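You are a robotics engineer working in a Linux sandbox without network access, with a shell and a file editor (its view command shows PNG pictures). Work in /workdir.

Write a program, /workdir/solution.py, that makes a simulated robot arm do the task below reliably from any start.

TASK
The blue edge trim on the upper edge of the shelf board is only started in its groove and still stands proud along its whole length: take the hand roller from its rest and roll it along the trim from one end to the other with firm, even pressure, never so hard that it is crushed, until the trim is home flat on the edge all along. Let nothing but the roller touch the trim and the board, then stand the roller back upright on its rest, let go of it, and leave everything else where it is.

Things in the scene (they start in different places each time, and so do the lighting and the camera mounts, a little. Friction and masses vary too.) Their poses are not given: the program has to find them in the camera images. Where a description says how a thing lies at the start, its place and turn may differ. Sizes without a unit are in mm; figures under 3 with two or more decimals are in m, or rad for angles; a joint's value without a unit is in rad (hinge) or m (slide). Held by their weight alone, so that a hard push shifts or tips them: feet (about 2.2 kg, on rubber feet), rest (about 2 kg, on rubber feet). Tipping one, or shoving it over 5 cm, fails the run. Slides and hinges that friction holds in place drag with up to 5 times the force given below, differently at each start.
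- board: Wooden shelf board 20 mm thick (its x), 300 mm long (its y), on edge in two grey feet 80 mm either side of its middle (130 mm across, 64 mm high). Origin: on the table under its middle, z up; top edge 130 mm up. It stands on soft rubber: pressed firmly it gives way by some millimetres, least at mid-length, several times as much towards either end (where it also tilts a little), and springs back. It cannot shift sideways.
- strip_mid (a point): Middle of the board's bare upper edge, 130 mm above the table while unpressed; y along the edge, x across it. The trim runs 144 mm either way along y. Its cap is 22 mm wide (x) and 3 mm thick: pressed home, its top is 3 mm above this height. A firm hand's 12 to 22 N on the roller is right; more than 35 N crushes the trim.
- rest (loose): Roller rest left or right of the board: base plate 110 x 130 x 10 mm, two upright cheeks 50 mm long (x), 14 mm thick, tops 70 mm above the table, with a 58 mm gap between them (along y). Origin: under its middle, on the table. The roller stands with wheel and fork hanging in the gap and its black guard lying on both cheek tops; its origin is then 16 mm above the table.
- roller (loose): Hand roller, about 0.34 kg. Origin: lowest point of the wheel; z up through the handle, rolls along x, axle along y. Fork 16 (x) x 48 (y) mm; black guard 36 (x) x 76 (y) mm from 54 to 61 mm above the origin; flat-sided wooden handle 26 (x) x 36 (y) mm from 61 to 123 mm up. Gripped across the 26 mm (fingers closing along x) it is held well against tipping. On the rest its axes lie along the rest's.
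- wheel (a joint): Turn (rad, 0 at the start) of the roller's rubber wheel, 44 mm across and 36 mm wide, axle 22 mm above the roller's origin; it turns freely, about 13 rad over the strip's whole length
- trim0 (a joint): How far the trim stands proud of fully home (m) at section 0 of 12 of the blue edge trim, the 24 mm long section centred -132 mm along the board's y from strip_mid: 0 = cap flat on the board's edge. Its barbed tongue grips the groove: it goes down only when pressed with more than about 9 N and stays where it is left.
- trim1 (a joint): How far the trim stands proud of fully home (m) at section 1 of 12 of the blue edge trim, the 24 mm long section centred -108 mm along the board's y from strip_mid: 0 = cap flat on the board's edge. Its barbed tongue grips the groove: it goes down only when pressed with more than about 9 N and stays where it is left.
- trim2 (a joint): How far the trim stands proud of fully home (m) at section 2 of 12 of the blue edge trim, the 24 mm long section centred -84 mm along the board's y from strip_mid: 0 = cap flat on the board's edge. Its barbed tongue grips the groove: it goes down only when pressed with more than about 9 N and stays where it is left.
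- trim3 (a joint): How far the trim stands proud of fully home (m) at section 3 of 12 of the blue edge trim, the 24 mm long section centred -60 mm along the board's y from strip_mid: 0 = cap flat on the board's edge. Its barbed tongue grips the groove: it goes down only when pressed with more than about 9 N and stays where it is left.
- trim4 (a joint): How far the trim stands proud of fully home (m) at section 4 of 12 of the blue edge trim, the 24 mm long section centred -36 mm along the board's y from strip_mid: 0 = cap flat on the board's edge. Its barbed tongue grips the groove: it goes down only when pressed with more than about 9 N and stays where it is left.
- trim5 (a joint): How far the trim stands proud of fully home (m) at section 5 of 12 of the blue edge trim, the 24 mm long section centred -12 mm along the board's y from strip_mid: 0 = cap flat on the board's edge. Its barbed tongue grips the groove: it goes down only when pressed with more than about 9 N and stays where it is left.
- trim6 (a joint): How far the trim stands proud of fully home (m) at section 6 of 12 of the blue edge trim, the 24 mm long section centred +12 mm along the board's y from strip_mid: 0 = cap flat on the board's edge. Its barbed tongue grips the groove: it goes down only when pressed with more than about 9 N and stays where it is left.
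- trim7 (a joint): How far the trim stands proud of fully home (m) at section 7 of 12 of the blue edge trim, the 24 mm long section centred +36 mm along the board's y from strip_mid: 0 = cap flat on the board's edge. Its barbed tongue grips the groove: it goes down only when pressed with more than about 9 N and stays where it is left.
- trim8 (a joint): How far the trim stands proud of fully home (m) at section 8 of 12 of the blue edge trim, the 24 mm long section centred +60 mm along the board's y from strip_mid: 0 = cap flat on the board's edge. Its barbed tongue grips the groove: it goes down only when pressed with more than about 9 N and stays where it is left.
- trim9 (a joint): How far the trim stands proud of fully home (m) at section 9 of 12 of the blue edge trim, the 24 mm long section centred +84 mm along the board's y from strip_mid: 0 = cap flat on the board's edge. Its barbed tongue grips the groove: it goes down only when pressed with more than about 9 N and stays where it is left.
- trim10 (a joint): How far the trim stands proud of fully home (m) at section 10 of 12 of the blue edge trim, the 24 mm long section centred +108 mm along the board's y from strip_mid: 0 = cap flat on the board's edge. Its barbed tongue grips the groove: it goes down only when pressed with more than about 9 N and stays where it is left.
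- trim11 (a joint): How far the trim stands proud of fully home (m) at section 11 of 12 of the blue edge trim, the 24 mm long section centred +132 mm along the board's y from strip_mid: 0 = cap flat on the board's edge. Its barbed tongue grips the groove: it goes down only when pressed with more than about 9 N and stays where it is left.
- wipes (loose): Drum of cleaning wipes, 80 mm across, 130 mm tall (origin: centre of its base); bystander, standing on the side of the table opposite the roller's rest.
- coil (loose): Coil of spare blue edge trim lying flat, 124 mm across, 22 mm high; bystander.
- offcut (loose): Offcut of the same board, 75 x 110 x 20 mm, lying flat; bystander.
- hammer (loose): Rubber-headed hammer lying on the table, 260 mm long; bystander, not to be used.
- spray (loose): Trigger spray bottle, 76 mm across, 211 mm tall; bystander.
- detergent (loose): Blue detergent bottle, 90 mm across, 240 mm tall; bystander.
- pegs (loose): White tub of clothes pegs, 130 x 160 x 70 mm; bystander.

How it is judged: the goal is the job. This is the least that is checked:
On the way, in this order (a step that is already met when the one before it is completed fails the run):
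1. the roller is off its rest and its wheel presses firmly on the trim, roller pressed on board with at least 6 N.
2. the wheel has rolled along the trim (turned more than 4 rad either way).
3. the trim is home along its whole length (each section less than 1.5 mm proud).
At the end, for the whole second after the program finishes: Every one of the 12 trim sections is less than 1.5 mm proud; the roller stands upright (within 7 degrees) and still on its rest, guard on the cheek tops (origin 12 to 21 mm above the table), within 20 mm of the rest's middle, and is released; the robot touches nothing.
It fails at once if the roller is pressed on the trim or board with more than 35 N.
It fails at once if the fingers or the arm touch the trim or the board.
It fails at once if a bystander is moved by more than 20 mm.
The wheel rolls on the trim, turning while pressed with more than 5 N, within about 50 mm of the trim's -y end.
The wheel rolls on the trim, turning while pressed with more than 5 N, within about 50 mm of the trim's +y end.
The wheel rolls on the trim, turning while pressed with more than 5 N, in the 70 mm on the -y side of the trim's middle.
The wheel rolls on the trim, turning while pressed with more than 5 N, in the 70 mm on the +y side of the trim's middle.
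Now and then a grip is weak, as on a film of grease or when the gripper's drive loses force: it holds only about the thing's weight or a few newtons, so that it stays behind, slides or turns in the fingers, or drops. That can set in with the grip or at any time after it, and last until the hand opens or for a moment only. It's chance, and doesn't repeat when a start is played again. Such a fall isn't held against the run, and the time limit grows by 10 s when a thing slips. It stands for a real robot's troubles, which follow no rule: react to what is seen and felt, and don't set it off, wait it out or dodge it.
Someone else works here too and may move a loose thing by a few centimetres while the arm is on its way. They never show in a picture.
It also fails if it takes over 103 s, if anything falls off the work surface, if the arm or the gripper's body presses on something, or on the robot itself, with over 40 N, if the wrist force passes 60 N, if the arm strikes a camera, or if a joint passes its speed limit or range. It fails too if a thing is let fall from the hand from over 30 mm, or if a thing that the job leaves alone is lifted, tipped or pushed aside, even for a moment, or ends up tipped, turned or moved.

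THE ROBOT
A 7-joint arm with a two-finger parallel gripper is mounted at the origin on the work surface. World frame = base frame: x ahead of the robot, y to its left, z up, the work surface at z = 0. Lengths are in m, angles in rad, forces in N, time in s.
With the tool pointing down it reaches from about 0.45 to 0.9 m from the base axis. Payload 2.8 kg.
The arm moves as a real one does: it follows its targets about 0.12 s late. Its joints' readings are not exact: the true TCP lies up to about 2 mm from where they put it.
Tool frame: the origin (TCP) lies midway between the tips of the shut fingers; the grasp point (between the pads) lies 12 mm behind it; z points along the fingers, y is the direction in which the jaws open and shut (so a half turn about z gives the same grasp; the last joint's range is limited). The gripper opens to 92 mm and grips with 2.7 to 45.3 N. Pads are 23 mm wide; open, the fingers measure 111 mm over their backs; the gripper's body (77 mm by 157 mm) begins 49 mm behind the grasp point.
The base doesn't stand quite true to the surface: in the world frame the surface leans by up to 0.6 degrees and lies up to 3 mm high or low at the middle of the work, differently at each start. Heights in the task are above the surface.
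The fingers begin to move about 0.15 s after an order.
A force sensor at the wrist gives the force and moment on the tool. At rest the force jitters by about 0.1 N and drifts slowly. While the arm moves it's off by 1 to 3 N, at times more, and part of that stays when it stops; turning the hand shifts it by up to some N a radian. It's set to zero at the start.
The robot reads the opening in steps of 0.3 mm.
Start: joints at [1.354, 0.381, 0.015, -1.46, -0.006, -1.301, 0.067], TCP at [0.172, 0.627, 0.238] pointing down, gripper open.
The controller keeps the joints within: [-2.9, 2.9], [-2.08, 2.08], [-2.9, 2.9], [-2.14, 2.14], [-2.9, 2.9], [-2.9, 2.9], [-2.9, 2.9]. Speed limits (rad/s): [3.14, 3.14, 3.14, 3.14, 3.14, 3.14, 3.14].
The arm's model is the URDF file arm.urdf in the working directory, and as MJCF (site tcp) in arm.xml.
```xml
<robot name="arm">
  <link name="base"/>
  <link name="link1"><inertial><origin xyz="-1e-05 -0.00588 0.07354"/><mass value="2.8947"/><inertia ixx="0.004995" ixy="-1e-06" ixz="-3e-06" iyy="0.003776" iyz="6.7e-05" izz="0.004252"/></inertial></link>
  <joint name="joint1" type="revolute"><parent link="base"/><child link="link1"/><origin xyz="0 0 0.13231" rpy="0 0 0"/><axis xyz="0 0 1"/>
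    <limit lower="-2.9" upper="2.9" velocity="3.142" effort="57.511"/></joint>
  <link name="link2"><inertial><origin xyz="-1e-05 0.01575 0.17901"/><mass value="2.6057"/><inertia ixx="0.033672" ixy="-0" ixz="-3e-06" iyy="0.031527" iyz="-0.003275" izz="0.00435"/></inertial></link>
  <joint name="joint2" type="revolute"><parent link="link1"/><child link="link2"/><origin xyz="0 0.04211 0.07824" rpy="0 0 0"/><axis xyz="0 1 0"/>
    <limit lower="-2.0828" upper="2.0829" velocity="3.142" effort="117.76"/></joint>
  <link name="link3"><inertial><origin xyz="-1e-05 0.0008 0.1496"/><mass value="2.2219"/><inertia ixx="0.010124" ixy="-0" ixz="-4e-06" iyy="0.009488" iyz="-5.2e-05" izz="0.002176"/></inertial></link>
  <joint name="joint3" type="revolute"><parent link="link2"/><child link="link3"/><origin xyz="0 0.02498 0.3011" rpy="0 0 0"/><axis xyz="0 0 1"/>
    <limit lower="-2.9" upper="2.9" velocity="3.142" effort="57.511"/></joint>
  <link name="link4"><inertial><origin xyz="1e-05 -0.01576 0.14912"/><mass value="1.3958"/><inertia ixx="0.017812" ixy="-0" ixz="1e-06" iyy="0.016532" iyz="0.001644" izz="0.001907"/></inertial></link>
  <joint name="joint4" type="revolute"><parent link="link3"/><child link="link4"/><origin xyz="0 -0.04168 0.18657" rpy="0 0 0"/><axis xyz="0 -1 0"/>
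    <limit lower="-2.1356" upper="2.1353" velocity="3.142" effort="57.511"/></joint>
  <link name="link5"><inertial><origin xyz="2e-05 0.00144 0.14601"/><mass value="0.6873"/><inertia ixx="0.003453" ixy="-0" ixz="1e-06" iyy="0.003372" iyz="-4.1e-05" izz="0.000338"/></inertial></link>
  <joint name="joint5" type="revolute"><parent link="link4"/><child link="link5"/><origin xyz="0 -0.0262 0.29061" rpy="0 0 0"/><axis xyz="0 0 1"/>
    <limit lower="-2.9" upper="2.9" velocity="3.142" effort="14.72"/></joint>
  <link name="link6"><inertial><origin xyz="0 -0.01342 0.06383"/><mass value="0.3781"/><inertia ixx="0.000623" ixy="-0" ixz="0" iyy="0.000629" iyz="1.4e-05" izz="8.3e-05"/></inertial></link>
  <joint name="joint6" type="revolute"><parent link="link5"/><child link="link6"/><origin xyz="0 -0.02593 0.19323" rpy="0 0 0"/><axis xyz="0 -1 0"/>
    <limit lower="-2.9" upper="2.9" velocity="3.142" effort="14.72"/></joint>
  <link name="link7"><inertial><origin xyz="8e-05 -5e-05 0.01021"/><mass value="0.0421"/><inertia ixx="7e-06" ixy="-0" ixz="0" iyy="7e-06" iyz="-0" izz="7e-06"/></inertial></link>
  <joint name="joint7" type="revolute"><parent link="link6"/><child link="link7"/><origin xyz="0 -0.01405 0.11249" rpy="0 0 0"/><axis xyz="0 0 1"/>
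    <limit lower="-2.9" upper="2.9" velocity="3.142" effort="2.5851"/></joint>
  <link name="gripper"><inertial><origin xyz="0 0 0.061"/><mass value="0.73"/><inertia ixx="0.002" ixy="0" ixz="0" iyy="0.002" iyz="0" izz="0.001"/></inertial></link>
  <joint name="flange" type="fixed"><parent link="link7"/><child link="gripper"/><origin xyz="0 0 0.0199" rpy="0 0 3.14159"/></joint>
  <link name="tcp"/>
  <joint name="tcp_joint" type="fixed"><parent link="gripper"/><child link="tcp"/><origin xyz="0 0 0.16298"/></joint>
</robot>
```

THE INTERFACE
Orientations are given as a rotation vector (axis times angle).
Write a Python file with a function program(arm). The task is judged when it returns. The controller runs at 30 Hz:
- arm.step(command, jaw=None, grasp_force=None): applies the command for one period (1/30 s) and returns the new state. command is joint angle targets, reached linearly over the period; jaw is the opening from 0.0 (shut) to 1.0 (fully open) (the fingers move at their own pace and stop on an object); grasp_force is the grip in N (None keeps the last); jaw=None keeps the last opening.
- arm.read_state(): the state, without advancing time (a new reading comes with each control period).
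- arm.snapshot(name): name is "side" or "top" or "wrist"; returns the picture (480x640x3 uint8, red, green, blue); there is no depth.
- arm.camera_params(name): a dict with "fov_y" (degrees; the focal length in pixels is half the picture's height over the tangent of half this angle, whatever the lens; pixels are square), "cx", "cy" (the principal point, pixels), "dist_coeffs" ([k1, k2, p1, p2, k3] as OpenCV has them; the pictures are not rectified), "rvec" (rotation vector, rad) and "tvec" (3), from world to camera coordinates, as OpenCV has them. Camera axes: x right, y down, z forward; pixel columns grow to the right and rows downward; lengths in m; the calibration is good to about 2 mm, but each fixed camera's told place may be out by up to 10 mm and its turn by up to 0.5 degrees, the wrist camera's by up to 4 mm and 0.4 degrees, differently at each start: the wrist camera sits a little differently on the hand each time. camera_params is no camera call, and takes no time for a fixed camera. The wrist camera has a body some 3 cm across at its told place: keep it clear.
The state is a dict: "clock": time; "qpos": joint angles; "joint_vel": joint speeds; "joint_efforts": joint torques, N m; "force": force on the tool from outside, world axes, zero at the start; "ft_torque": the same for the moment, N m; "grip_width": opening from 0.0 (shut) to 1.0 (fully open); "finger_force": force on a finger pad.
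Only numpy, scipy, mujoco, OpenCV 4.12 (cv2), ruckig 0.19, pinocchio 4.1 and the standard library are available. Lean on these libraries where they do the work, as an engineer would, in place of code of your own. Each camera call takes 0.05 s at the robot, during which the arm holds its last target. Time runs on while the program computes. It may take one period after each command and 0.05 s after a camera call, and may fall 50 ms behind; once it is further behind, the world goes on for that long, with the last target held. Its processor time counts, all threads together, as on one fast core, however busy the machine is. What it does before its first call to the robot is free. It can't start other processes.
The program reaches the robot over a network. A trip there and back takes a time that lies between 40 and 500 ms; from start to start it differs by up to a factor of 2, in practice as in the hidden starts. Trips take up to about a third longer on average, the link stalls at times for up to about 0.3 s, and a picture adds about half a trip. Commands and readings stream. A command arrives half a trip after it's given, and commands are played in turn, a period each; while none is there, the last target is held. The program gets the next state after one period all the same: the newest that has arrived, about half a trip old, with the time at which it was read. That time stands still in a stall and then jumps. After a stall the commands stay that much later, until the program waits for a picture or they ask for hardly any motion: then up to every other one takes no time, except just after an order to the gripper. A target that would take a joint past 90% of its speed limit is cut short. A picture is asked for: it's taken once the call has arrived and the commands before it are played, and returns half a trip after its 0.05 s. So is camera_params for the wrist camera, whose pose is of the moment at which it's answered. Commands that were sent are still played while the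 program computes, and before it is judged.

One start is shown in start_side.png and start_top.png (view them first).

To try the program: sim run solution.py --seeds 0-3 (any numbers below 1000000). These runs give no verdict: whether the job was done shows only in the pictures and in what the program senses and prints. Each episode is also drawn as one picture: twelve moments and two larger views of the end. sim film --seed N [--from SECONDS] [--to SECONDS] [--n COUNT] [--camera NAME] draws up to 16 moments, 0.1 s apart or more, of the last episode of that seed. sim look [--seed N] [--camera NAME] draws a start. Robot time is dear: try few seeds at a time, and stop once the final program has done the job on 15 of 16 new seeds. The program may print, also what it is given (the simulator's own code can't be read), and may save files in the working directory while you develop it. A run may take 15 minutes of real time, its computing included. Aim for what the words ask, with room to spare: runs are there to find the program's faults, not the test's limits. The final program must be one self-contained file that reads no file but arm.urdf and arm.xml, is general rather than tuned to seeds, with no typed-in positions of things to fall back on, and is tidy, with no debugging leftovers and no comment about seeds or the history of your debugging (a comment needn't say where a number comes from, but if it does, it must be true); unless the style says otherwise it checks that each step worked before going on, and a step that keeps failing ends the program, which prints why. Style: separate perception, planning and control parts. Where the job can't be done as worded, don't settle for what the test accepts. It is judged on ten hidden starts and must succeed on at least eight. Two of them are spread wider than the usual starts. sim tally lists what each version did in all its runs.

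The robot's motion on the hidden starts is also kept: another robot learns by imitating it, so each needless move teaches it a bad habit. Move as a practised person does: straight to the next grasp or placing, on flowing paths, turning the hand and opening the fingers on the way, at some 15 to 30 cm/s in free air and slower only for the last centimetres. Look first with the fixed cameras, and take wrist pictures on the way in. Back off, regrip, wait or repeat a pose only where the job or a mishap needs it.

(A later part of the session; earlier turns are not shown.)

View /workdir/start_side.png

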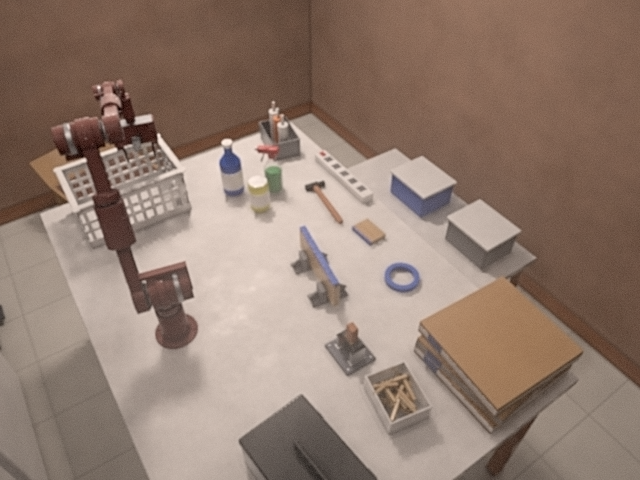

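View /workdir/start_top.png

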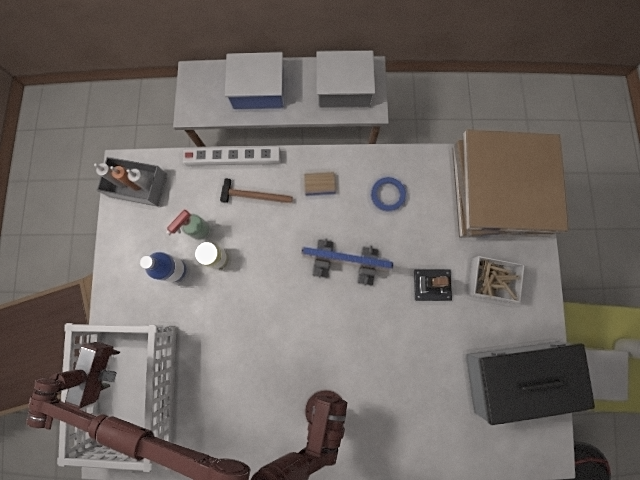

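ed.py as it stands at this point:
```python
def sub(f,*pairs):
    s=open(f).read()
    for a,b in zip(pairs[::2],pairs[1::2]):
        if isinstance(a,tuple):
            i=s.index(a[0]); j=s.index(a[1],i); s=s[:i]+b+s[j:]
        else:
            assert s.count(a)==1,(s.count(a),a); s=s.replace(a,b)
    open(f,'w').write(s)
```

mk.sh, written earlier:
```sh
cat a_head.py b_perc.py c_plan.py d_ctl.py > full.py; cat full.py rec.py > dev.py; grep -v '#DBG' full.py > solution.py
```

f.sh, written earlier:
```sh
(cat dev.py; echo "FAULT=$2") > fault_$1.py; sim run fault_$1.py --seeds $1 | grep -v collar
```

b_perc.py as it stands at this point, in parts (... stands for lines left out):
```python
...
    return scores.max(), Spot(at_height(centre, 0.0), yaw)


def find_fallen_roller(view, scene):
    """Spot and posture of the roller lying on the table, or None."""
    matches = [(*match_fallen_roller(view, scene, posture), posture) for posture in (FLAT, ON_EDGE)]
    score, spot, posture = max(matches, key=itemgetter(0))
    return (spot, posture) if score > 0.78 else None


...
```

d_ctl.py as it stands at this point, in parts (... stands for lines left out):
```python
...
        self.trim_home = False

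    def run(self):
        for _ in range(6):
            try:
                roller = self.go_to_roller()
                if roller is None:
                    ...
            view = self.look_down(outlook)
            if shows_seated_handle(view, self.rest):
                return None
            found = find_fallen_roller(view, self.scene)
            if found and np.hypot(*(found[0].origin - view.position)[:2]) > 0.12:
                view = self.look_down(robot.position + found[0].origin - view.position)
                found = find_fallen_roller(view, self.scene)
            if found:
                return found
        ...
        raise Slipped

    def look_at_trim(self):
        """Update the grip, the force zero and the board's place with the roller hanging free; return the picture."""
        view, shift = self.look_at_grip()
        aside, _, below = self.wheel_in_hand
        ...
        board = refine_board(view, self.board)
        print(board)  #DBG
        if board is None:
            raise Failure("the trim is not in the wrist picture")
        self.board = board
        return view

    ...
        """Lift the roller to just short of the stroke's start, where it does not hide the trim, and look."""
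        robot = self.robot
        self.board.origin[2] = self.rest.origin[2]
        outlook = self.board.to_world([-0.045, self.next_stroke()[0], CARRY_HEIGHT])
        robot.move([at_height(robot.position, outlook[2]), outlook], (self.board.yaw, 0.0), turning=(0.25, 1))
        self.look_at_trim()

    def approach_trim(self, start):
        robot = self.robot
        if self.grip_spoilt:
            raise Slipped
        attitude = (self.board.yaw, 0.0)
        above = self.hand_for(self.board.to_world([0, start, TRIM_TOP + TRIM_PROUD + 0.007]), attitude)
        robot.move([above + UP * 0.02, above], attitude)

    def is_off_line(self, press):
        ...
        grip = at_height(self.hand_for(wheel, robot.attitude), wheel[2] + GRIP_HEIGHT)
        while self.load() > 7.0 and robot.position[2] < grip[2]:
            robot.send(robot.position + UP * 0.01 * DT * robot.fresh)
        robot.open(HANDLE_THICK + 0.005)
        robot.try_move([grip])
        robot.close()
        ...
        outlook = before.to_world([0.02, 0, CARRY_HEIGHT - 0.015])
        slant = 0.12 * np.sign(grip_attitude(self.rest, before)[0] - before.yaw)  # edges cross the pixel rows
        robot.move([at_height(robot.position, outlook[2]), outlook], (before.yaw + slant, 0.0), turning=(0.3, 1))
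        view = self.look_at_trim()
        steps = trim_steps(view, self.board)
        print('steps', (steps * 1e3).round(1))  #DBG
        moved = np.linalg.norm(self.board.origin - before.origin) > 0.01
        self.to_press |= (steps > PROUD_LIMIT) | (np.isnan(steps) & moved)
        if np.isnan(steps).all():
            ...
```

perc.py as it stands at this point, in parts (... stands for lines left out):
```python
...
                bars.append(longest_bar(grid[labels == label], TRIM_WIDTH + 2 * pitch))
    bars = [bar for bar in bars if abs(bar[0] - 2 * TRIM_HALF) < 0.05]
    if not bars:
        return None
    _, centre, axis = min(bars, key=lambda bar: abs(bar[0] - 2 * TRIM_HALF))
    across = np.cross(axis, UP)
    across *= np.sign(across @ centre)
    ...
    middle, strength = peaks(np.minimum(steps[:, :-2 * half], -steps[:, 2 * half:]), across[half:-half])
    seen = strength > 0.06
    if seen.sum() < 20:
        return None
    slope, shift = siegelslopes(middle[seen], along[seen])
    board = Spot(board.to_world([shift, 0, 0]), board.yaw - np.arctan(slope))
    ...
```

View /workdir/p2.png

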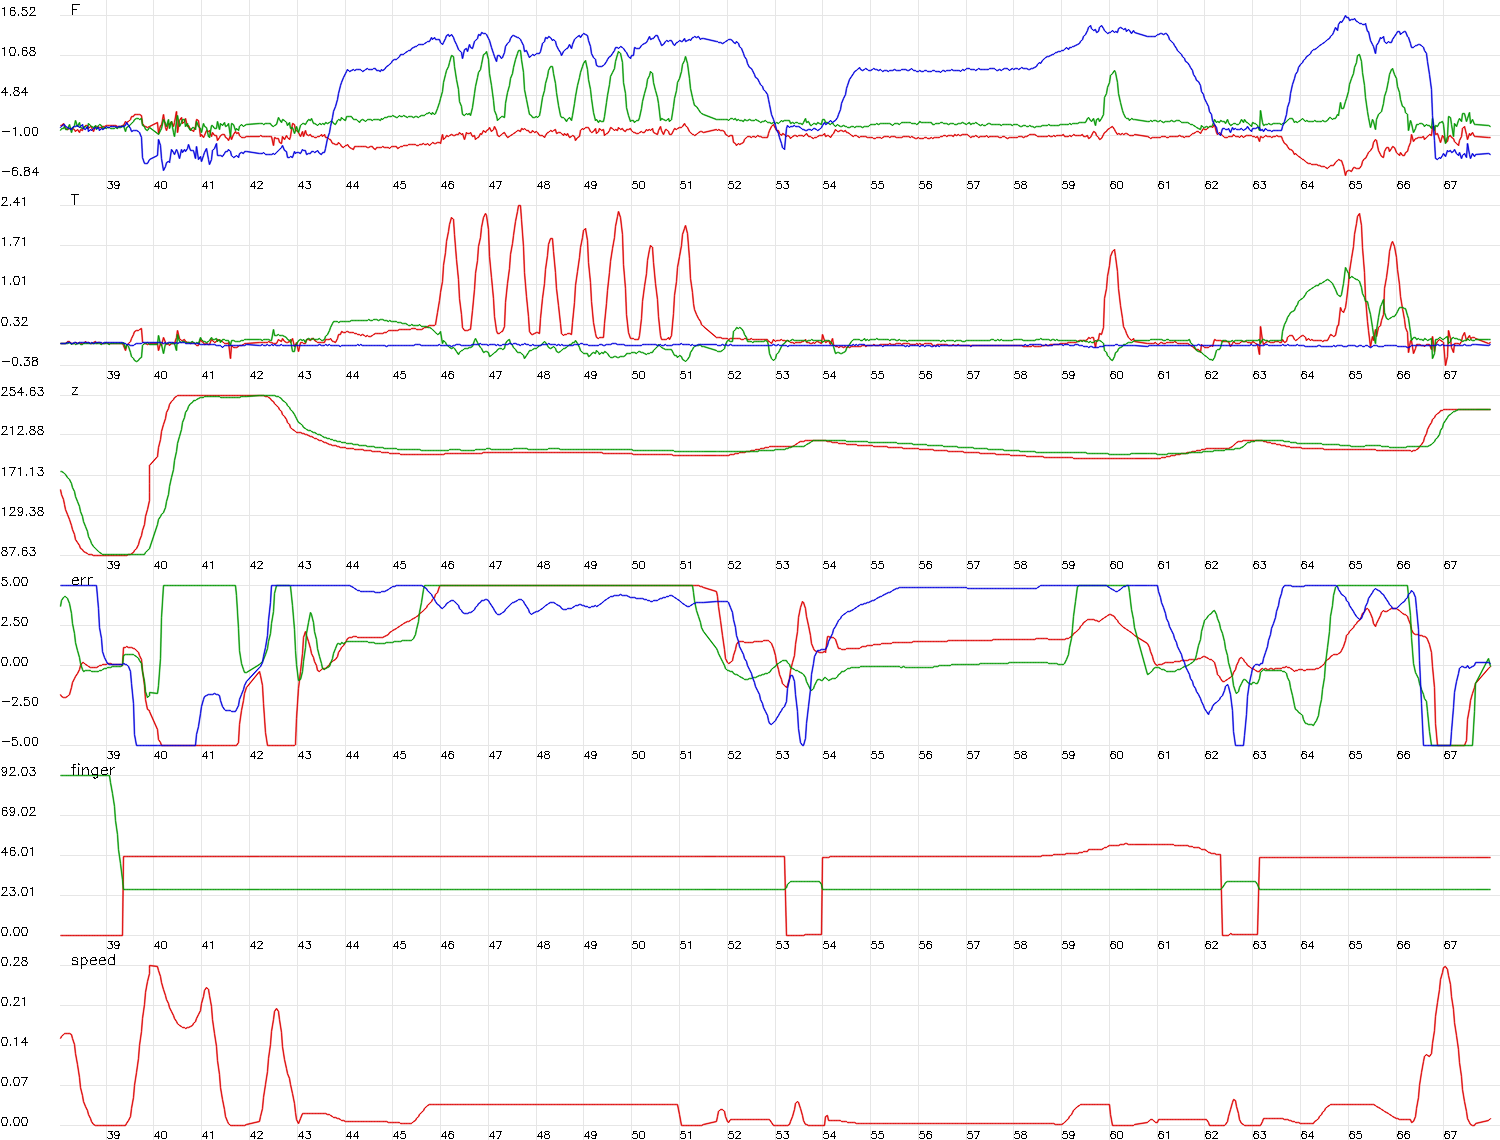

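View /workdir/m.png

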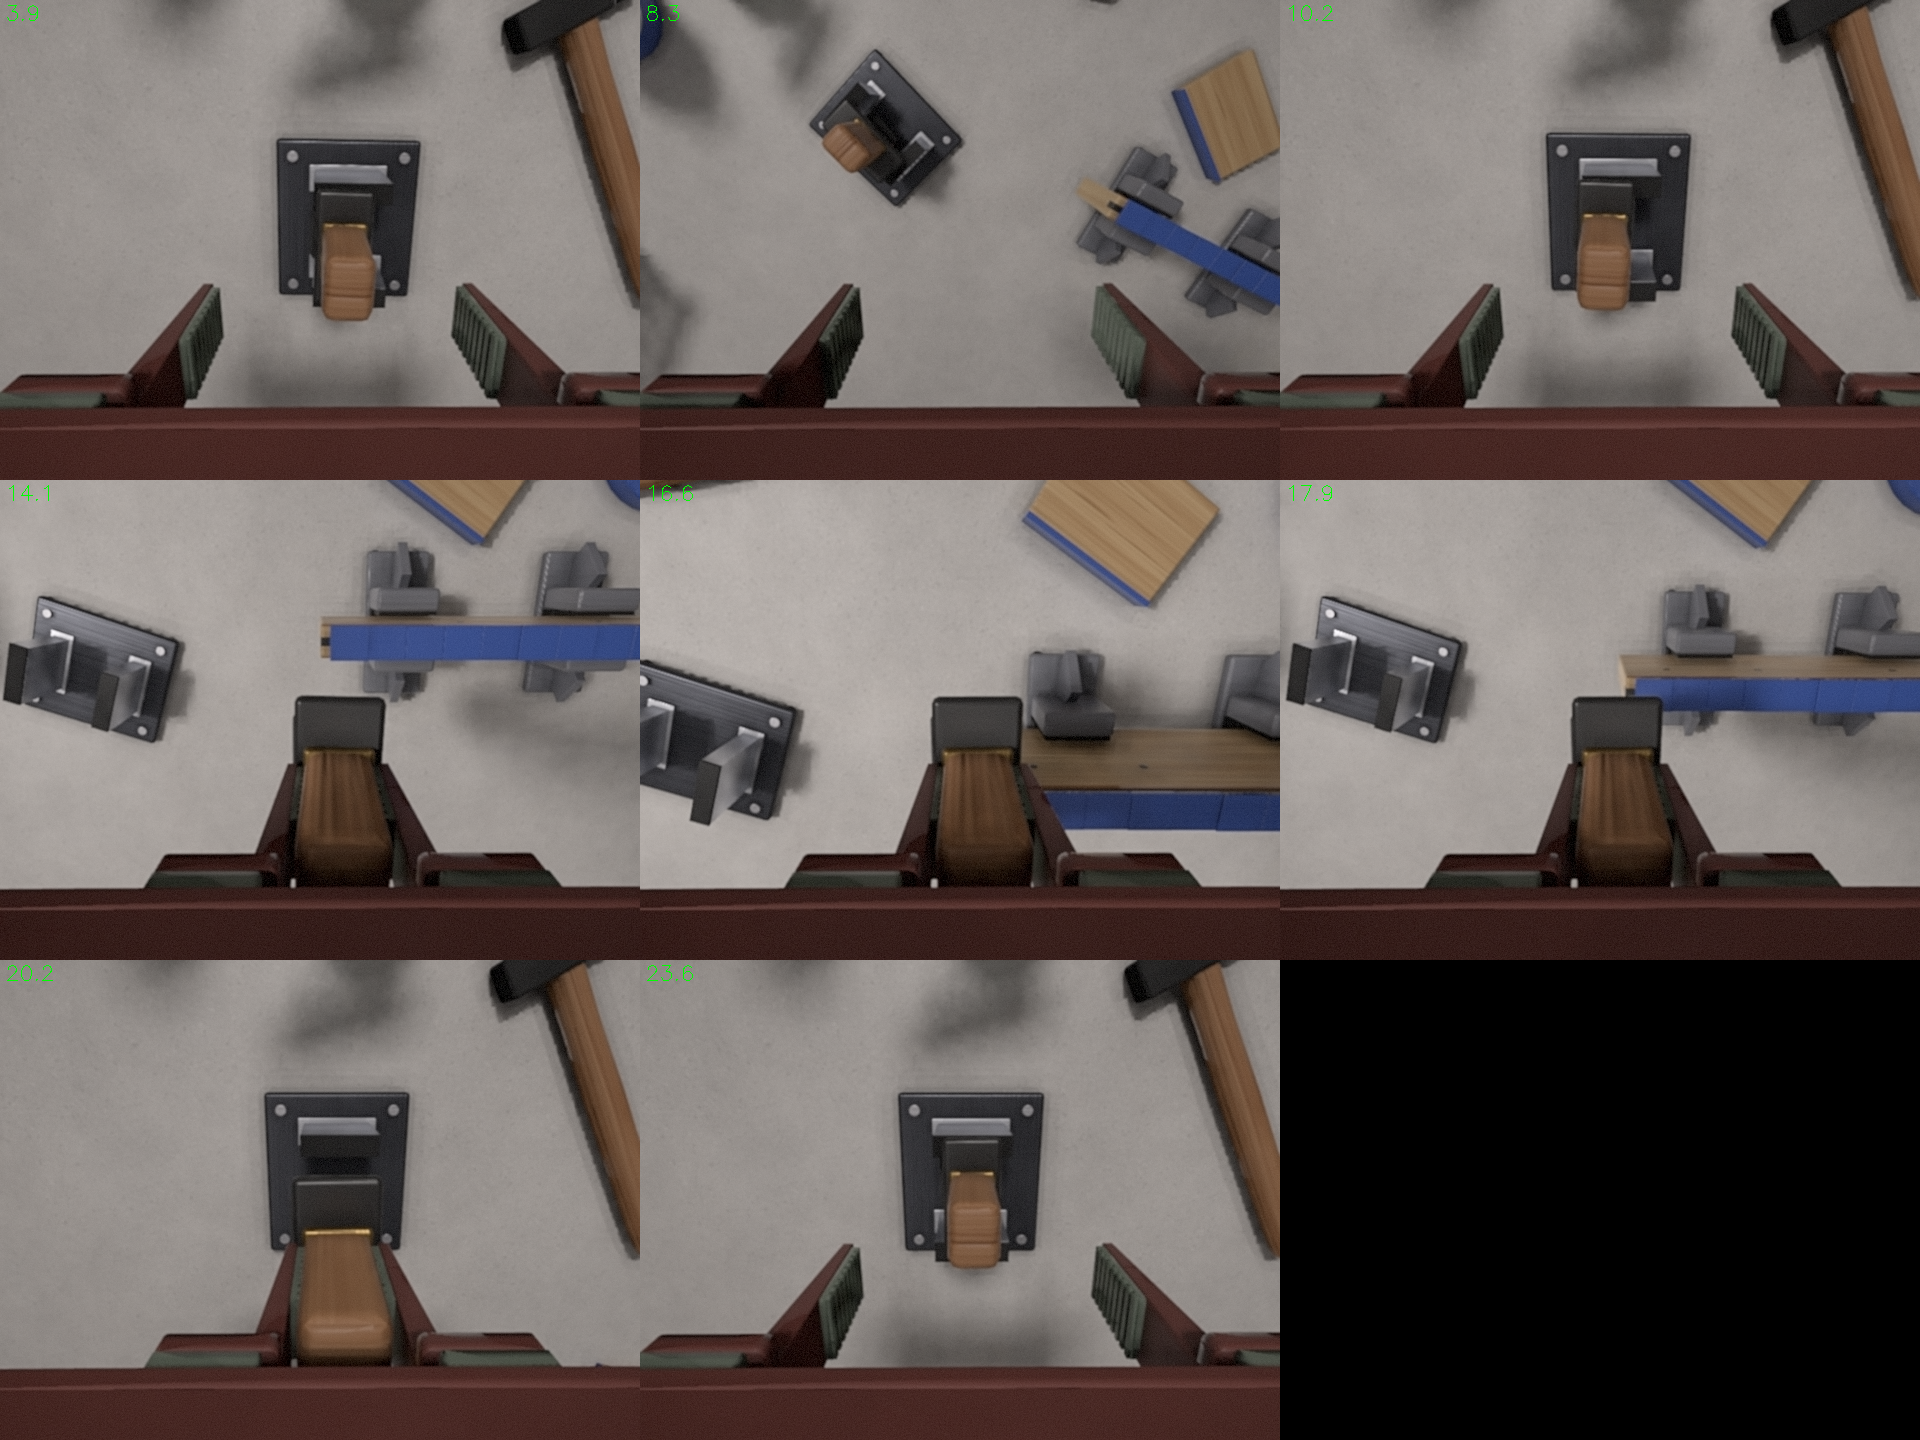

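```bash
cd /workdir; python3 - <<'E'
from ed import sub
sub('b_perc.py',"def find_fallen_roller(view, scene):","def find_fallen_roller(view, scene, least_score):","if score > 0.78 else","if score > least_score else")
sub('d_ctl.py',"""            found = find_fallen_roller(view, self.scene)
            if found and""","""            found = find_fallen_roller(view, self.scene, 0.7)
            if found and""","find_fallen_roller(view, self.scene)\n","find_fallen_roller(view, self.scene, 0.76)\n",
"        for _ in range(6):\n            try","        for _ in range(8):\n            try",
"HANDLE_THICK + 0.005","HANDLE_THICK + 0.006",
"with the roller hanging free; return the picture.\"\"\"","with the roller hanging free.\n\n        Returns the picture, or None if the trim cannot be made out in it.\n        \"\"\"",
"""            raise Failure("the trim is not in the wrist picture")
""","            return None\n",
("        outlook = self.board.to_world([-0.045","    def approach_trim"),
'''        for short in (0.06, 0.11):
            outlook = self.board.to_world([-short, self.next_stroke()[0], CARRY_HEIGHT])
            robot.move([at_height(robot.position, outlook[2]), outlook], (self.board.yaw, 0.0), turning=(0.25, 1))
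            if self.look_at_trim():
                return
        raise Failure("the trim is not in the wrist picture")

''',
"        view = self.look_at_trim()\n","        view = self.look_at_trim()\n        if view is None:\n            raise Failure(\"the trim cannot be inspected\")\n",
"robot.move([above + UP * 0.02, above], attitude)","robot.move([above + UP * 0.02, above], attitude, turning=(0, 0.8))")
E
sh mk.sh; cat > t10.py <<'E'
from full import *
K=Kinematics(); rng=np.random.default_rng(0); q0=np.array([1.354, 0.381, 0.015, -1.46, -0.006, -1.301, 0.067]); bad=0;vm=0;n=0
while n<150:
    b=Spot(np.array([rng.uniform(.39,.76),rng.uniform(-.18,.18),0]),rng.uniform(-.55,.55)); sd=rng.choice([-1,1])
    r=Spot(b.origin+[rng.uniform(-.15,.02),sd*rng.uniform(.26,.42),0],rng.uniform(-.7,.7))
    if not .41<np.linalg.norm(r.origin)<.88: continue
    n+=1; q=q0; p,R=K.forward(q); a=(azimuth(R[:,0]),0); g=grip_attitude(r,b); h=at_height(r.origin,HOVER_HEIGHT); y=(b.yaw,0); W=b.to_world
    legs=[(swing_to(p,h),g,(.05,.9)),([at_height(h,.082)],g,(0,1)),([at_height(h,.255),W([-.06,sd*.137,.255])],y,(.25,1)),([W([-.11,sd*.137,.255])],y,(0,1)),([W([0,sd*.137,.185])],y,(0,1)),([W([0,-sd*.137,.185])],y,(0,1)),([W([.02,0,.24])],y,(0,1)),([at_height(h,.255),h],g,(.05,.9))]
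    try:
      for k,(c,t,tu) in enumerate(legs):
        for row in trajectory([p,*c],(a,t),turning=tu):
            q2=K.inverse(row[:3],row[3:],q); vm=max(vm,abs(q2-q).max()*30); q=q2
        p,a=c[-1],t
    except TypeError: bad+=1; print(k,b,r,q.round(2))
print(bad,vm)
E
python3 t10.py; (sh f.sh 14 "('drop',1.8,.3)"; sh f.sh 24 "None" ) | grep -v 'Spot('
```

```bash
cd /workdir; sed -n '/- control/,$p' solution.py; wc solution.py; awk 'length>120' solution.py; python3 -m pyflakes solution.py
```

```text
3 Spot(origin=array([0.40242666, 0.08267596, 0.        ]), yaw=-0.3567788173371851) Spot(origin=array([ 0.34447507, -0.22527794,  0.        ]), yaw=-0.10823789032327813) [ 1.06 -0.48 -0.65 -2.12 -0.29 -1.42  0.87]
3 Spot(origin=array([ 0.40047828, -0.13525802,  0.        ]), yaw=0.1876868561629934) Spot(origin=array([0.3605005, 0.2232036, 0.       ]), yaw=-0.16285142403336317) [ 0.99 -0.43 -0.61 -2.12 -0.25 -1.39  0.28]
3 Spot(origin=array([ 0.40924788, -0.03436134,  0.        ]), yaw=-0.3316356510398192) Spot(origin=array([ 0.2746759 , -0.38721452,  0.        ]), yaw=-0.28182541405350836) [ 0.68 -0.48 -0.65 -2.12 -0.29 -1.42  0.46]
5 Spot(origin=array([0.40049519, 0.07891912, 0.        ]), yaw=-0.5324090975240708) Spot(origin=array([0.37934686, 0.42096051, 0.        ]), yaw=0.6007459091158085) [ 0.95 -0.14 -0.73 -2.12 -0.1  -1.13  0.81]
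3 Spot(origin=array([ 0.44382521, -0.03365628,  0.        ]), yaw=0.45095485782852673) Spot(origin=array([0.43368528, 0.29280517, 0.        ]), yaw=0.4617255793893438) [ 1.27 -0.47 -0.64 -2.12 -0.28 -1.41  0.28]
3 Spot(origin=array([ 0.39368319, -0.04858338,  0.        ]), yaw=-0.46350695911779616) Spot(origin=array([ 0.35462767, -0.35239924,  0.        ]), yaw=0.2837128989237008) [ 0.62 -0.46 -0.63 -2.12 -0.27 -1.41  0.54]
3 Spot(origin=array([ 0.43166706, -0.03349879,  0.        ]), yaw=-0.5496692408823849) Spot(origin=array([ 0.40821178, -0.42979894,  0.        ]), yaw=-0.5054956492317234) [ 0.7  -0.44 -0.62 -2.12 -0.25 -1.39  0.73]
2 Spot(origin=array([ 0.39181278, -0.06374851,  0.        ]), yaw=0.5398191900653442) Spot(origin=array([0.38303081, 0.22394967, 0.        ]), yaw=0.1209296967177288) [ 1.33 -0.47 -0.64 -2.12 -0.28 -1.41  0.16]
8 2.928637757804035
seed 14: ran (52.68 s, 0.88 s of it while the program computed)
  peaks (forces smoothed over 0.04 s; joint_speed as a share of its limit): {'wrist_N': 4.51, 'joint_speed': 0.49}
  printed:
    FAULT ('drop', 1.8, 0.3) 9.575
    9.95 in hand [ 0.0025 -0.0002  0.072 ] [-0.0007  0.0003  0.0807] [ 0.0025 -0.0002  0.072 ]
    The roller has left the fingers.
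    fallen 0.036 0.9270292 [ 0.4982087  -0.20715464  0.024     ] 4.642575810304916
    fallen 0.026 0.8994124 [ 0.5032087  -0.20415464  0.056     ] 4.572762640225144
    fallen 0.036 0.901595 [ 0.49871544 -0.20589757  0.024     ] 4.642575810304916
    fallen 0.026 0.9041643 [ 0.49871544 -0.20689757  0.056     ] 1.5184364492350668
    13.15 Transfer(grip=array([ 0.49901199, -0.20123913,  0.04260485]), grip_attitude=(np.float64(1.5184364492350673), np.float64(0.7853981633974483)), goal=array([ 0.4294597 , -0.33815699,  0.0982405 ]), goal_attitude=(np.float64(1.736588425916497), np.float64(-0.43633231299858233)), wheel_in_hand=array([3.59060942e-02, 6.74834127e-17, 7.83418805e-02]), into_rest=True)
    fallen 0.036 0.8985257 [ 0.49840488 -0.20960185  0.024     ] 4.642575810304916
    fallen 0.026 0.9088917 [ 0.49840488 -0.20460185  0.056     ] 1.5184364492350668
    21.675 Transfer(grip=array([ 0.49870142, -0.19894341,  0.04260485]), grip_attitude=(np.float64(1.5184364492350673), np.float64(0.7853981633974483)), goal=array([ 0.4294597 , -0.33815699,  0.0982405 ]), goal_attitude=(np.float64(1.736588425916497), np.float64(-0.43633231299858233)), wheel_in_hand=array([3.59060942e-02, 6.74834127e-17, 7.83418805e-02]), into_rest=True)
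    fallen 0.036 0.90485686 [ 0.49891085 -0.20986217  0.024     ] 4.642575810304916
    fallen 0.026 0.91015476 [ 0.49891085 -0.20486217  0.056     ] 1.5184364492350668
    29.375 Transfer(grip=array([ 0.4992074 , -0.19920374,  0.04260485]), grip_attitude=(np.float64(1.5184364492350664), np.float64(0.7853981633974483)), goal=array([ 0.4294597 , -0.33815699,  0.0982405 ]), goal_attitude=(np.float64(1.736588425916497), np.float64(-0.43633231299858233)), wheel_in_hand=array([ 3.59060942e-02, -6.05487200e-17,  7.83418805e-02]), into_rest=True)
    fallen 0.036 0.9125421 [ 0.49843848 -0.21005565  0.024     ] 4.642575810304916
    fallen 0.026 0.9100938 [ 0.49743848 -0.20505565  0.056     ] 4.5553093477052
    37.0833 Transfer(grip=array([ 0.49809936, -0.21490532,  0.00757216]), grip_attitude=(np.float64(-1.6406094968746703), np.float64(-0.3490658503988659)), goal=array([ 0.6156305 , -0.26213115,  0.00757216]), goal_attitude=(np.float64(-2.6878070480712677), np.float64(-0.3490658503988659)), wheel_in_hand=array([ 7.72756672e-02, -3.29355275e-18, -4.14391600e-02]), into_rest=False)
    Stopped: the fallen roller could not be picked up.
    LOG d/r_33195.pkl
seed 14 drawn, picture: /workdir/pics/film_34_14.png
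1 run
seed 24: ran (33.46 s, 0.21 s of it while the program computed)
  peaks (forces smoothed over 0.04 s; joint_speed as a share of its limit): {'wrist_N': 19.86, 'joint_speed': 0.43}; upsets: ['feet was moved 35 mm at 8.5 s']
  printed:
    7.75 in hand [-0.002  -0.0036  0.072 ] [-0.0004 -0.0038  0.068 ] [-0.002  -0.0036  0.072 ]
    slip 10.1083 None 0.12096530496358401 0.26232595512174983
    10.4583 in hand [-0.0017 -0.0036  0.072 ] [ 0.0004 -0.0038  0.0667] [-0.0017 -0.0036  0.072 ]
    The wheel has lost the trim; looking again.
    11.875 in hand [-0.002  -0.0038  0.072 ] [-0.0004 -0.0039  0.068 ] [-0.002  -0.0038  0.072 ]
    None
    12.8917 in hand [-0.002  -0.0038  0.072 ] [-0.0009 -0.0039  0.0693] [-0.002  -0.0038  0.072 ]
    rolled 0.13663793638147095 0.1288310974963806 0
    26.175 in hand [-0.002  -0.0036  0.072 ] [-0.0004 -0.0038  0.068 ] [-0.002  -0.0036  0.072 ]
    steps [0.5 0.  0.2 nan nan nan nan 0.3 nan 0.  0.4 0.7]
    28.825 in hand [-0.0015 -0.0036  0.072 ] [-0.0015 -0.0036  0.072 ] [-0.0015 -0.0036  0.072 ]
    seat err 0.00040805489190667843 [-0.19245997  0.35451363 -1.2780169 ]
    The trim is home and the roller is back on its rest.
    LOG d/r_59053.pkl
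seed 24 drawn, picture: /workdir/pics/film_35_24.png
1 run
```

```text
# ------------------------------------------------------------------- control

PASS_FORCES = (17.0, 19.0, 21.0, 22.0, 22.0)  # for the first pass and for those over what is left proud
FIRM_FORCE, BUMP_FORCE = 12.0, 12.0
PROUD_LIMIT = 0.0012
ARM_GIVE, FORCE_BANDWIDTH = 0.00017, 2.0  # m/N, rad/s
ROLL_SPEED, ROLL_RAMP, SPRING_AHEAD = 0.035, 0.05, 0.004


class Dropped(Exception):
    """The roller is no longer between the fingers."""


class Slipped(Exception):
    """The roller is still in the hand but no longer held well."""


class Robot:
    """Streams hand poses to the arm and keeps its newest readings."""

    def __init__(self, arm):
        self.kinematics = Kinematics()
        self.arm = arm
        self.state = arm.read_state()
        self.fresh = True
        self.joints = np.array(self.state["qpos"])
        self.position, rotation = self.tcp()
        self.attitude = np.array([unwound(azimuth(rotation[:, 0]), self.position), 0.0])
        self.holding = False
        self.zero = np.zeros((2, 3))
        self.wrist_params = arm.camera_params("wrist")
        place, axes = camera_pose(self.wrist_params)
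        self.mount = rotation.T @ (place - self.position), rotation.T @ axes

    @property
    def force(self):
        return np.array(self.state["force"])

    @property
    def opening(self):
        return self.state["grip_width"] * JAW_SPAN

    def tcp(self):
        return self.kinematics.forward(self.state["qpos"])

    def tare(self):
        self.zero = np.array([self.state["force"], self.state["ft_torque"]])

    def contact(self):
        """Force and moment on the tool since the last tare."""
        return np.array([self.state["force"], self.state["ft_torque"]]) - self.zero

    def grips(self, width):
        return self.state["finger_force"] > GRIP_FORCE / 3 and abs(self.opening - width) < 0.003

    def send(self, position, attitude=None, **gripper):
        attitude = self.attitude if attitude is None else attitude
        joints = self.kinematics.inverse(position, attitude, self.joints)
        if joints is None:
            raise Failure(f"the hand cannot reach {np.round(position, 3)}")
        self.joints, self.position, self.attitude = joints, np.array(position), np.array(attitude)
        state = self.arm.step(joints, **gripper)
        self.fresh, self.state = state["clock"] > self.state["clock"], state
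        if self.holding and self.opening < 0.5 * HANDLE_THICK:
            self.holding = False
            raise Dropped

    def wait_for(self, condition, timeout):
        for _ in range(round(timeout / DT)):
            if condition():
                return True
            self.send(self.position)
        return condition()

    def try_move(self, corners, attitude=None, stop=None, **style):
        """Move through the corners; False if a bump or the `stop` condition cut the move short."""
        attitude = self.attitude if attitude is None else attitude
        allowed = max(BUMP_FORCE, np.linalg.norm(self.force) + 0.5 * BUMP_FORCE)
        for row in trajectory([self.position, *corners], (self.attitude, attitude), **style):
            self.send(row[:3], row[3:])
            if np.linalg.norm(self.force) > allowed or (stop and stop()):
                for position in np.linspace(self.position, self.tcp()[0], 5)[1:]:
                    self.send(position)
                return False
        return True

    def move(self, corners, attitude=None, **style):
        if not self.try_move(corners, attitude, **style):
            raise Failure(f"the hand met something unexpected at {np.round(self.position, 3)}")

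    def close(self):
        self.send(self.position, jaw=0.0, grasp_force=GRIP_FORCE)
        before = [self.opening]
        for _ in range(round(1.5 / DT)):
            self.send(self.position)
            if self.fresh:
                before.append(self.opening)
            if self.state["finger_force"] > 0.5 and len(before) > 3 and np.ptp(before[-3:]) < 0.0005:
                break

    def open(self, width=JAW_SPAN):
        self.holding = False
        enough = min(width - 0.001, self.opening + 0.02)
        self.send(self.position, jaw=width / JAW_SPAN, grasp_force=GRIP_FORCE)
        if not self.wait_for(lambda: self.opening > enough, 2.0):
            raise Failure("the fingers do not open")

    def overhead_view(self):
        return View(self.arm.snapshot("top"), self.arm.camera_params("top"))

    def settle(self):
        self.wait_for(lambda: np.linalg.norm(self.tcp()[0] - self.position) < 0.002, 0.5)

    def wrist_view(self):
        self.settle()
        image = self.arm.snapshot("wrist")
        self.state = self.arm.read_state()
        position, rotation = self.tcp()
        return View(image, self.wrist_params, (position + rotation @ self.mount[0], rotation @ self.mount[1]))

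    def hide_hand(self, view):
        """Blank out the gripper, and the roller if it is held, in a wrist picture just taken."""
        position, rotation = self.tcp()
        half = self.opening / 2
        parts = [box_corners((-0.04, 0.017), (-0.1, 0.1), (-0.1, -0.057))]
        for side in (-1, 1):
            tip = box_corners((-0.008, 0.008), (side * (half - 0.003), side * (half + 0.007)), (0.002,))
            root = box_corners((-0.012, 0.018), (side * (half - 0.003), side * (half + 0.012)), (-0.06,))
            parts.append(np.vstack([tip, root]))
        if self.holding:
            parts.append(box_corners((-0.043, 0.043), (-0.022, 0.022), (0.008, 0.02)))
        for corners in parts:
            view.hide(position + corners @ rotation.T)


class Job:
    """The steps of the task, each checked before the next one starts."""

    def __init__(self, robot):
        self.robot = robot
        self.scene = robot.overhead_view()
        self.board, self.rest = find_board(self.scene), find_rest(self.scene)
        if self.board is None or self.rest is None:
            raise Failure("the overhead picture does not show both the trim and the roller's rest")
        self.scene.hide(self.board.to_world(BOARD_BOX))
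        self.wheel_in_hand = np.array([0.0, 0.0, GRIP_HEIGHT])  # the roller's lowest point, tool frame
        self.grip_seen = self.grip_changed = self.grip_spoilt = False
        self.to_press = np.ones(len(SECTIONS), bool)
        self.passes = 0
        self.trim_home = False

    def run(self):
        for _ in range(8):
            try:
                roller = self.go_to_roller()
                if roller is None:
                    self.rescue_roller()
                elif self.trim_home and np.hypot(*self.rest.to_local(roller)[:2]) < 0.012:
                    return
                elif self.take_roller(roller):
                    self.use_roller()
            except Dropped:
                print("The roller has left the fingers.")
                self.robot.open()
                if not self.is_over_rest():
                    self.rescue_roller()
        raise Failure("the roller could not be held and put back in several tries")

    def use_roller(self):
        try:
            self.press_trim_home()
        except Slipped:
            print("The roller has slipped in the fingers; taking a new grip at the rest.")
        except Failure:
            self.put_roller_back()
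            self.go_to_roller()
            raise
        self.put_roller_back()

    # The roller and its rest

    def wheel(self):
        position, rotation = self.robot.tcp()
        return position + rotation @ self.wheel_in_hand

    def hand_for(self, wheel, attitude):
        return wheel - hand_rotation(attitude) @ self.wheel_in_hand

    def is_over_rest(self):
        return np.hypot(*self.rest.to_local(self.robot.position)[:2]) < 0.06

    def go_to_roller(self):
        """Bring the empty hand over the rest and return where the roller stands in it, or None."""
        robot, hover = self.robot, at_height(self.rest.origin, HOVER_HEIGHT)
        attitude = grip_attitude(self.rest, self.board)
        robot.send(robot.position, jaw=1.0)
        if not self.is_over_rest():
            robot.move(swing_to(robot.position, hover), attitude, turning=(0.05, 0.9))
        elif robot.position[2] < HOVER_HEIGHT:
            robot.move([at_height(robot.position, HOVER_HEIGHT)])
        else:
            robot.move([hover], attitude, turning=(0, 0.6))
        view = robot.wrist_view()
        robot.hide_hand(view)
        self.update_rest(view)
        front = heading(grip_attitude(self.rest, self.board)[0])
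        found = find_roller(view, self.rest.origin + UP * SEAT, front, 0.012)
        return found and found[0]

    def update_rest(self, view):
        rest = refine_rest(view, replace(self.rest, origin=at_height(self.rest.origin, 0.0)))
        if rest is None:
            raise Failure("the rest is not in the wrist picture")
        if self.robot.holding:  # the grip's height is counted from the rest's height as it was then
            rest.origin[2] = self.rest.origin[2]
        self.rest = rest

    def look_at_grip(self):
        """Measure the roller's place in the hand; return the picture and how far the roller has shifted."""
        robot, before = self.robot, self.wheel_in_hand
        view = robot.wrist_view()
        position, rotation = robot.tcp()
        found = find_roller(view, self.wheel(), heading(robot.attitude[0]), 0.028)
        robot.hide_hand(view)
        if found is None:
            return view, np.inf
        level, sized = (np.array(found) - position) @ rotation
        self.wheel_in_hand = level
        if abs(level[0] - before[0]) > (0.001 if self.grip_seen else 0.004):
            sight = level + [COLLAR_FRONT, 0, -GUARD_TOP] - robot.mount[0]
            slid = level + sight * (before[0] - level[0]) / sight[0]
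            self.wheel_in_hand = slid if abs(slid[2] - sized[2]) < 0.015 else sized
            self.grip_changed = True
        self.grip_seen = True
        return view, np.linalg.norm((self.wheel_in_hand - before)[::2])

    def note_new_grip(self, at_rest):
        self.robot.holding, self.grip_seen, self.grip_changed = True, False, not at_rest
        self.wheel_in_hand = np.array([0.0, self.wheel_in_hand[1], GRIP_HEIGHT])

    def take_roller(self, roller):
        """Grip the seated roller's handle; False if that does not work."""
        robot = self.robot
        way = [roller + UP * (HANDLE_TOP + 0.015), roller + UP * GRIP_HEIGHT]
        if not robot.try_move(way, grip_attitude(self.rest, self.board), speed=0.16, turning=(0, 0.4),
                              gentle_end=0.005, radius=0.02):
            print("The fingers met something on the way to the handle.")
            return False
        for _ in range(2):
            robot.close()
            if robot.grips(HANDLE_THICK):
                self.note_new_grip(at_rest=True)
                return True
            print("The grip is not firm.")
            robot.open()
        return False

    def put_roller_back(self):
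        """Carry the roller over the rest, sight both, and stand it between the cheeks."""
        robot = self.robot
        for _ in range(3):
            hover = at_height(self.rest.origin, HOVER_HEIGHT + max(0.0, self.wheel_in_hand[2] - GRIP_HEIGHT))
            way = [at_height(hover, CARRY_HEIGHT), hover]
            if self.is_over_rest():
                way = [at_height(robot.position, hover[2])]
            elif robot.position[2] < self.board.origin[2] + CARRY_HEIGHT - 0.02:
                way.insert(0, at_height(robot.position, CARRY_HEIGHT))
            if not robot.try_move(way, grip_attitude(self.rest, self.board), turning=(0.05, 0.9)):
                robot.move([robot.position + UP * 0.04])
                continue
            view, shift = self.look_at_grip()
            robot.tare()
            self.update_rest(view)
            if self.seat_roller(grip_attitude(self.rest, self.board), shift < 0.002 and not self.grip_changed):
                robot.open()
                return
        raise Failure("the roller does not go down into its rest")

    def seat_roller(self, attitude, height_known, aside=0.0):
        """Lower the roller until it is borne; True if that is down between the cheeks."""
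        robot = self.robot
        seat = self.hand_for(self.rest.to_world([0, aside, SEAT]), attitude)
        way = [seat + UP * (CHEEK_TOP - SEAT + 0.02), seat + UP * (0.0 if height_known else 0.006)]
        if robot.try_move(way, attitude, lambda: self.load() > 5.5, speed=0.14 if height_known else 0.04,
                          turning=(0, 0.4), gentle_end=0.008, radius=0.02):
            robot.wait_for(self.is_borne, 0.2 if height_known else 0.0)
            self.feel_down(seat[2] - 0.025)
        return robot.tcp()[0][2] < seat[2] + 0.02

    def load(self):
        """Upward force on the roller from whatever it stands on."""
        return self.robot.contact()[0][2]

    def is_borne(self):
        return self.load() > 2.0

    def feel_down(self, lowest):
        """Lower the hand slowly until something bears the roller's weight."""
        robot = self.robot
        while not self.is_borne():
            if robot.position[2] < lowest:
                raise Failure("nothing bears the roller where it should stand")
            robot.send(robot.position - UP * 0.006 * DT * robot.fresh)

    # A fallen roller

    def look_down(self, outlook):
        robot = self.robot
        robot.move([heading(azimuth(outlook)) * np.clip(np.hypot(*outlook[:2]), 0.33, 0.8) + UP * SEARCH_HEIGHT])
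        view = robot.wrist_view()
        robot.hide_hand(view)
        self.board = refine_board(view, self.board) or self.board
        view.hide(self.board.to_world(BOARD_BOX))
        return view

    def search_table(self):
        """Spot and posture of the fallen roller, or None if it has fallen back into its rest."""
        robot = self.robot
        for outlook in (robot.position, self.board.to_world([-0.13, 0, 0]), self.board.to_world([0.05, 0, 0])):
            view = self.look_down(outlook)
            if shows_seated_handle(view, self.rest):
                return None
            found = find_fallen_roller(view, self.scene, 0.7)
            if found and np.hypot(*(found[0].origin - view.position)[:2]) > 0.12:
                view = self.look_down(robot.position + found[0].origin - view.position)
                found = find_fallen_roller(view, self.scene, 0.76)
            if found:
                return found
        raise Failure("the roller is neither on its rest nor lying on the table nearby")

    def rescue_roller(self):
        """Pick the roller up from the table and stand it in its rest."""
        robot = self.robot
        for _ in range(4):
            found = self.search_table()
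            if found is None:
                return
            fallen, posture = found
            transfer = RescuePlanner(posture, self.board, self.rest, self.scene, robot.kinematics,
                                     (robot.position, robot.attitude), robot.joints).plan(fallen)
            if transfer is None:
                raise Failure("the fallen roller lies where the hand cannot take it safely")
            try:
                if self.pick_up(transfer, posture.width):
                    if transfer.into_rest:
                        self.stand_up(transfer)
                        return
                    self.lay_down(transfer)
            except Dropped:
                print("The roller has left the fingers again.")
            robot.open(RESCUE_OPENING)
            robot.move([at_height(robot.position, SEARCH_HEIGHT)], (robot.attitude[0], 0.0), turning=(0.6, 1))
        raise Failure("the fallen roller could not be picked up")

    def pick_up(self, transfer, width):
        robot = self.robot
        robot.send(robot.position, jaw=RESCUE_OPENING / JAW_SPAN)
        robot.move([at_height(transfer.grip, RESCUE_HEIGHT)], transfer.grip_attitude, turn_rate=SLANTED_TURN_RATE)
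        if not robot.try_move([transfer.grip], speed=0.18, gentle_end=0.035):
            return False
        robot.close()
        robot.holding, self.wheel_in_hand = robot.grips(width), transfer.wheel_in_hand
        return robot.holding

    def carry_over(self, goal, attitude):
        robot = self.robot
        way = [robot.position, at_height(robot.position, RESCUE_HEIGHT), at_height(goal, RESCUE_HEIGHT), goal]
        done = np.cumsum(np.linalg.norm(np.diff(way, axis=0), axis=1))
        turning = (done[0] - 0.05) / done[2], (done[1] + 0.03) / done[2]
        robot.move(way[1:], attitude, turning=turning, turn_rate=SLANTED_TURN_RATE)
        robot.settle()
        robot.tare()

    def lay_down(self, transfer):
        self.carry_over(transfer.goal + UP * 0.03, transfer.goal_attitude)
        if self.robot.try_move([transfer.goal + UP * 0.004], stop=self.is_borne, speed=0.03):
            self.feel_down(transfer.goal[2] - 0.012)

    def stand_up(self, transfer):
        robot, attitude = self.robot, transfer.goal_attitude
        over = transfer.goal + UP * (CHEEK_TOP - SEAT + 0.025)
        self.carry_over(over, attitude)
        for aside in (0.0, 0.005, -0.005):
            if self.seat_roller(attitude, False, aside):
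                robot.open(RESCUE_OPENING + 0.01)
                clear = robot.position - 0.04 * hand_rotation(attitude)[:, 2]
                robot.move([clear, at_height(self.rest.origin, TRAVEL_HEIGHT)])
                return
            robot.move([over])
        raise Failure("the picked-up roller does not go down into its rest")

    # The trim

    def press_trim_home(self):
        """Roll what is still proud and inspect the result, until nothing is left."""
        sighted = False
        for _ in range(7):
            if self.trim_home or self.passes == len(PASS_FORCES):
                break
            if not sighted:
                self.sight_trim()
            if self.to_press.any():
                start, end = self.next_stroke()
                self.approach_trim(start)
                self.roll_with_regrips(start, end)
            sighted = not self.to_press.all()
            if sighted:
                self.inspect_trim()
        if not self.trim_home:
            raise Failure(f"the trim stays proud at {np.round(SECTIONS[self.to_press] * 1000)} mm from its middle")

    def next_stroke(self):
        sections = SECTIONS[self.to_press] if self.to_press.any() else SECTIONS
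        return stroke_over(sections, self.board.to_local(self.wheel())[1] - sections.mean())

    def roll_with_regrips(self, start, end):
        """Roll to the end, or until the wheel loses the trim; a grip that gives way is renewed on the spot."""
        for _ in range(3):
            if self.roll(start, end, PASS_FORCES[self.passes]):
                return
            if self.robot.grips(HANDLE_THICK):
                _, shift = self.look_at_grip()
                if shift < 0.004:
                    print("The wheel has lost the trim; looking again.")
                    return
                if shift > 0.035 or abs(self.wheel_in_hand[0]) > 0.007:
                    raise Slipped
            start = self.regrip_on_trim()
        raise Slipped

    def look_at_trim(self):
        """Update the grip, the force zero and the board's place with the roller hanging free.

        Returns the picture, or None if the trim cannot be made out in it.
        """
        view, shift = self.look_at_grip()
        aside, _, below = self.wheel_in_hand
        self.grip_spoilt = np.isinf(shift) or abs(aside) > 0.008 or below > GRIP_HEIGHT + 0.02
        self.robot.tare()
        board = refine_board(view, self.board)
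        if board is None:
            return None
        self.board = board
        return view

    def sight_trim(self):
        """Lift the roller to just short of the stroke's start, where it does not hide the trim, and look."""
        robot = self.robot
        self.board.origin[2] = self.rest.origin[2]
        for short in (0.06, 0.11):
            outlook = self.board.to_world([-short, self.next_stroke()[0], CARRY_HEIGHT])
            robot.move([at_height(robot.position, outlook[2]), outlook], (self.board.yaw, 0.0), turning=(0.25, 1))
            if self.look_at_trim():
                return
        raise Failure("the trim is not in the wrist picture")

    def approach_trim(self, start):
        robot = self.robot
        if self.grip_spoilt:
            raise Slipped
        attitude = (self.board.yaw, 0.0)
        above = self.hand_for(self.board.to_world([0, start, TRIM_TOP + TRIM_PROUD + 0.007]), attitude)
        robot.move([above + UP * 0.02, above], attitude, turning=(0, 0.8))

    def is_off_line(self, press):
        """Whether the wheel drags far from its middle, twisting the hand, or against too high a step."""
        force, moment = self.robot.contact()
        drag = abs(force @ self.board.y)
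        return drag > press - 3 or (drag > 6 and abs(moment[2]) > 0.013 * drag)

    def roll(self, start, end, force):
        """Press on the trim at `start` and roll to `end` under force control.

        Returns False early if the grip weakens, the wheel is off the trim's line, or the hand sinks
        further than trim and board can give.
        """
        robot, board = self.robot, self.board
        along, speed, direction = start, 0.0, np.sign(end - start)
        level = robot.position[2] + force * board_give(start)
        rolling, touch, load, off_line = False, None, 0.0, 0
        for _ in range(round((8 + 2 * abs(end - start) / ROLL_SPEED) / DT)):
            if robot.fresh:
                load = self.load()
                off_line += self.is_off_line(force)
                urgency = 2.0 if load > force + 6 else 1.0
                level += urgency * FORCE_BANDWIDTH * (ARM_GIVE + board_give(along)) * (load - force) * DT
            _, reached, height = board.to_local(self.wheel())
            surface = height + max(load, 0) * board_give(reached)
            if touch is None and load > 2:
                touch = surface
            if not robot.grips(HANDLE_THICK) or off_line > 4 or surface < (touch or TRIM_TOP) - 0.012:
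                return False
            if rolling and load > FIRM_FORCE:
                self.to_press &= np.abs(SECTIONS - reached) > 0.25 * SECTION
            rolling = rolling or load > force - 2
            if rolling:
                # The arm springs forward once the last section is down, so the stroke ends that much early.
                if direction * (end - reached) < SPRING_AHEAD:
                    return True
                left = max(direction * (end - along) - SPRING_AHEAD, 0.001)
                speed = min(ROLL_SPEED, speed + 2 * ROLL_RAMP * DT, np.sqrt(2 * ROLL_RAMP * left))
                along += direction * speed * DT
            if direction * (along - reached) > 0.04:
                break
            hand = self.hand_for(board.to_world([0, along, 0]), robot.attitude)
            robot.send(at_height(hand, level - force * board_give(along)))
        raise Failure("the roller does not get along the trim under firm pressure")

    def regrip_on_trim(self):
        """Stand the roller on the trim, caged by barely open fingers, and grip anew; return where it stands."""
        print("The grip gave way; renewing it with the roller standing on the trim.")
        robot = self.robot
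        robot.try_move([at_height(robot.tcp()[0], robot.position[2])])
        self.feel_down(robot.position[2] - 0.025)
        along = np.clip(self.board.to_local(self.wheel())[1], -STROKE_END, STROKE_END)
        wheel = self.board.to_world([0, along, TRIM_TOP + TRIM_PROUD / 2])
        grip = at_height(self.hand_for(wheel, robot.attitude), wheel[2] + GRIP_HEIGHT)
        while self.load() > 7.0 and robot.position[2] < grip[2]:
            robot.send(robot.position + UP * 0.01 * DT * robot.fresh)
        robot.open(HANDLE_THICK + 0.006)
        robot.try_move([grip])
        robot.close()
        self.note_new_grip(at_rest=False)
        if not robot.grips(HANDLE_THICK):
            raise Slipped
        return along

    def inspect_trim(self):
        """Lift off and look at the whole trim from over its middle, on the way back to the rest.

        The sections that cannot be measured count as home if they were rolled firmly and the board stayed put.
        """
        robot, before = self.robot, self.board
        outlook = before.to_world([0.02, 0, CARRY_HEIGHT - 0.015])
        slant = 0.12 * np.sign(grip_attitude(self.rest, before)[0] - before.yaw)  # edges cross the pixel rows
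        robot.move([at_height(robot.position, outlook[2]), outlook], (before.yaw + slant, 0.0), turning=(0.3, 1))
        view = self.look_at_trim()
        if view is None:
            raise Failure("the trim cannot be inspected")
        steps = trim_steps(view, self.board)
        moved = np.linalg.norm(self.board.origin - before.origin) > 0.01
        self.to_press |= (steps > PROUD_LIMIT) | (np.isnan(steps) & moved)
        if np.isnan(steps).all():
            print("The trim's edge cannot be measured in this light; going by the rolling force alone.")
        self.passes += 1
        self.trim_home = not self.to_press.any()


def program(arm):
    try:
        Job(Robot(arm)).run()
        print("The trim is home and the roller is back on its rest.")
    except Failure as reason:
        print(f"Stopped: {reason}.")
 1236  6494 57905 solution.py
```

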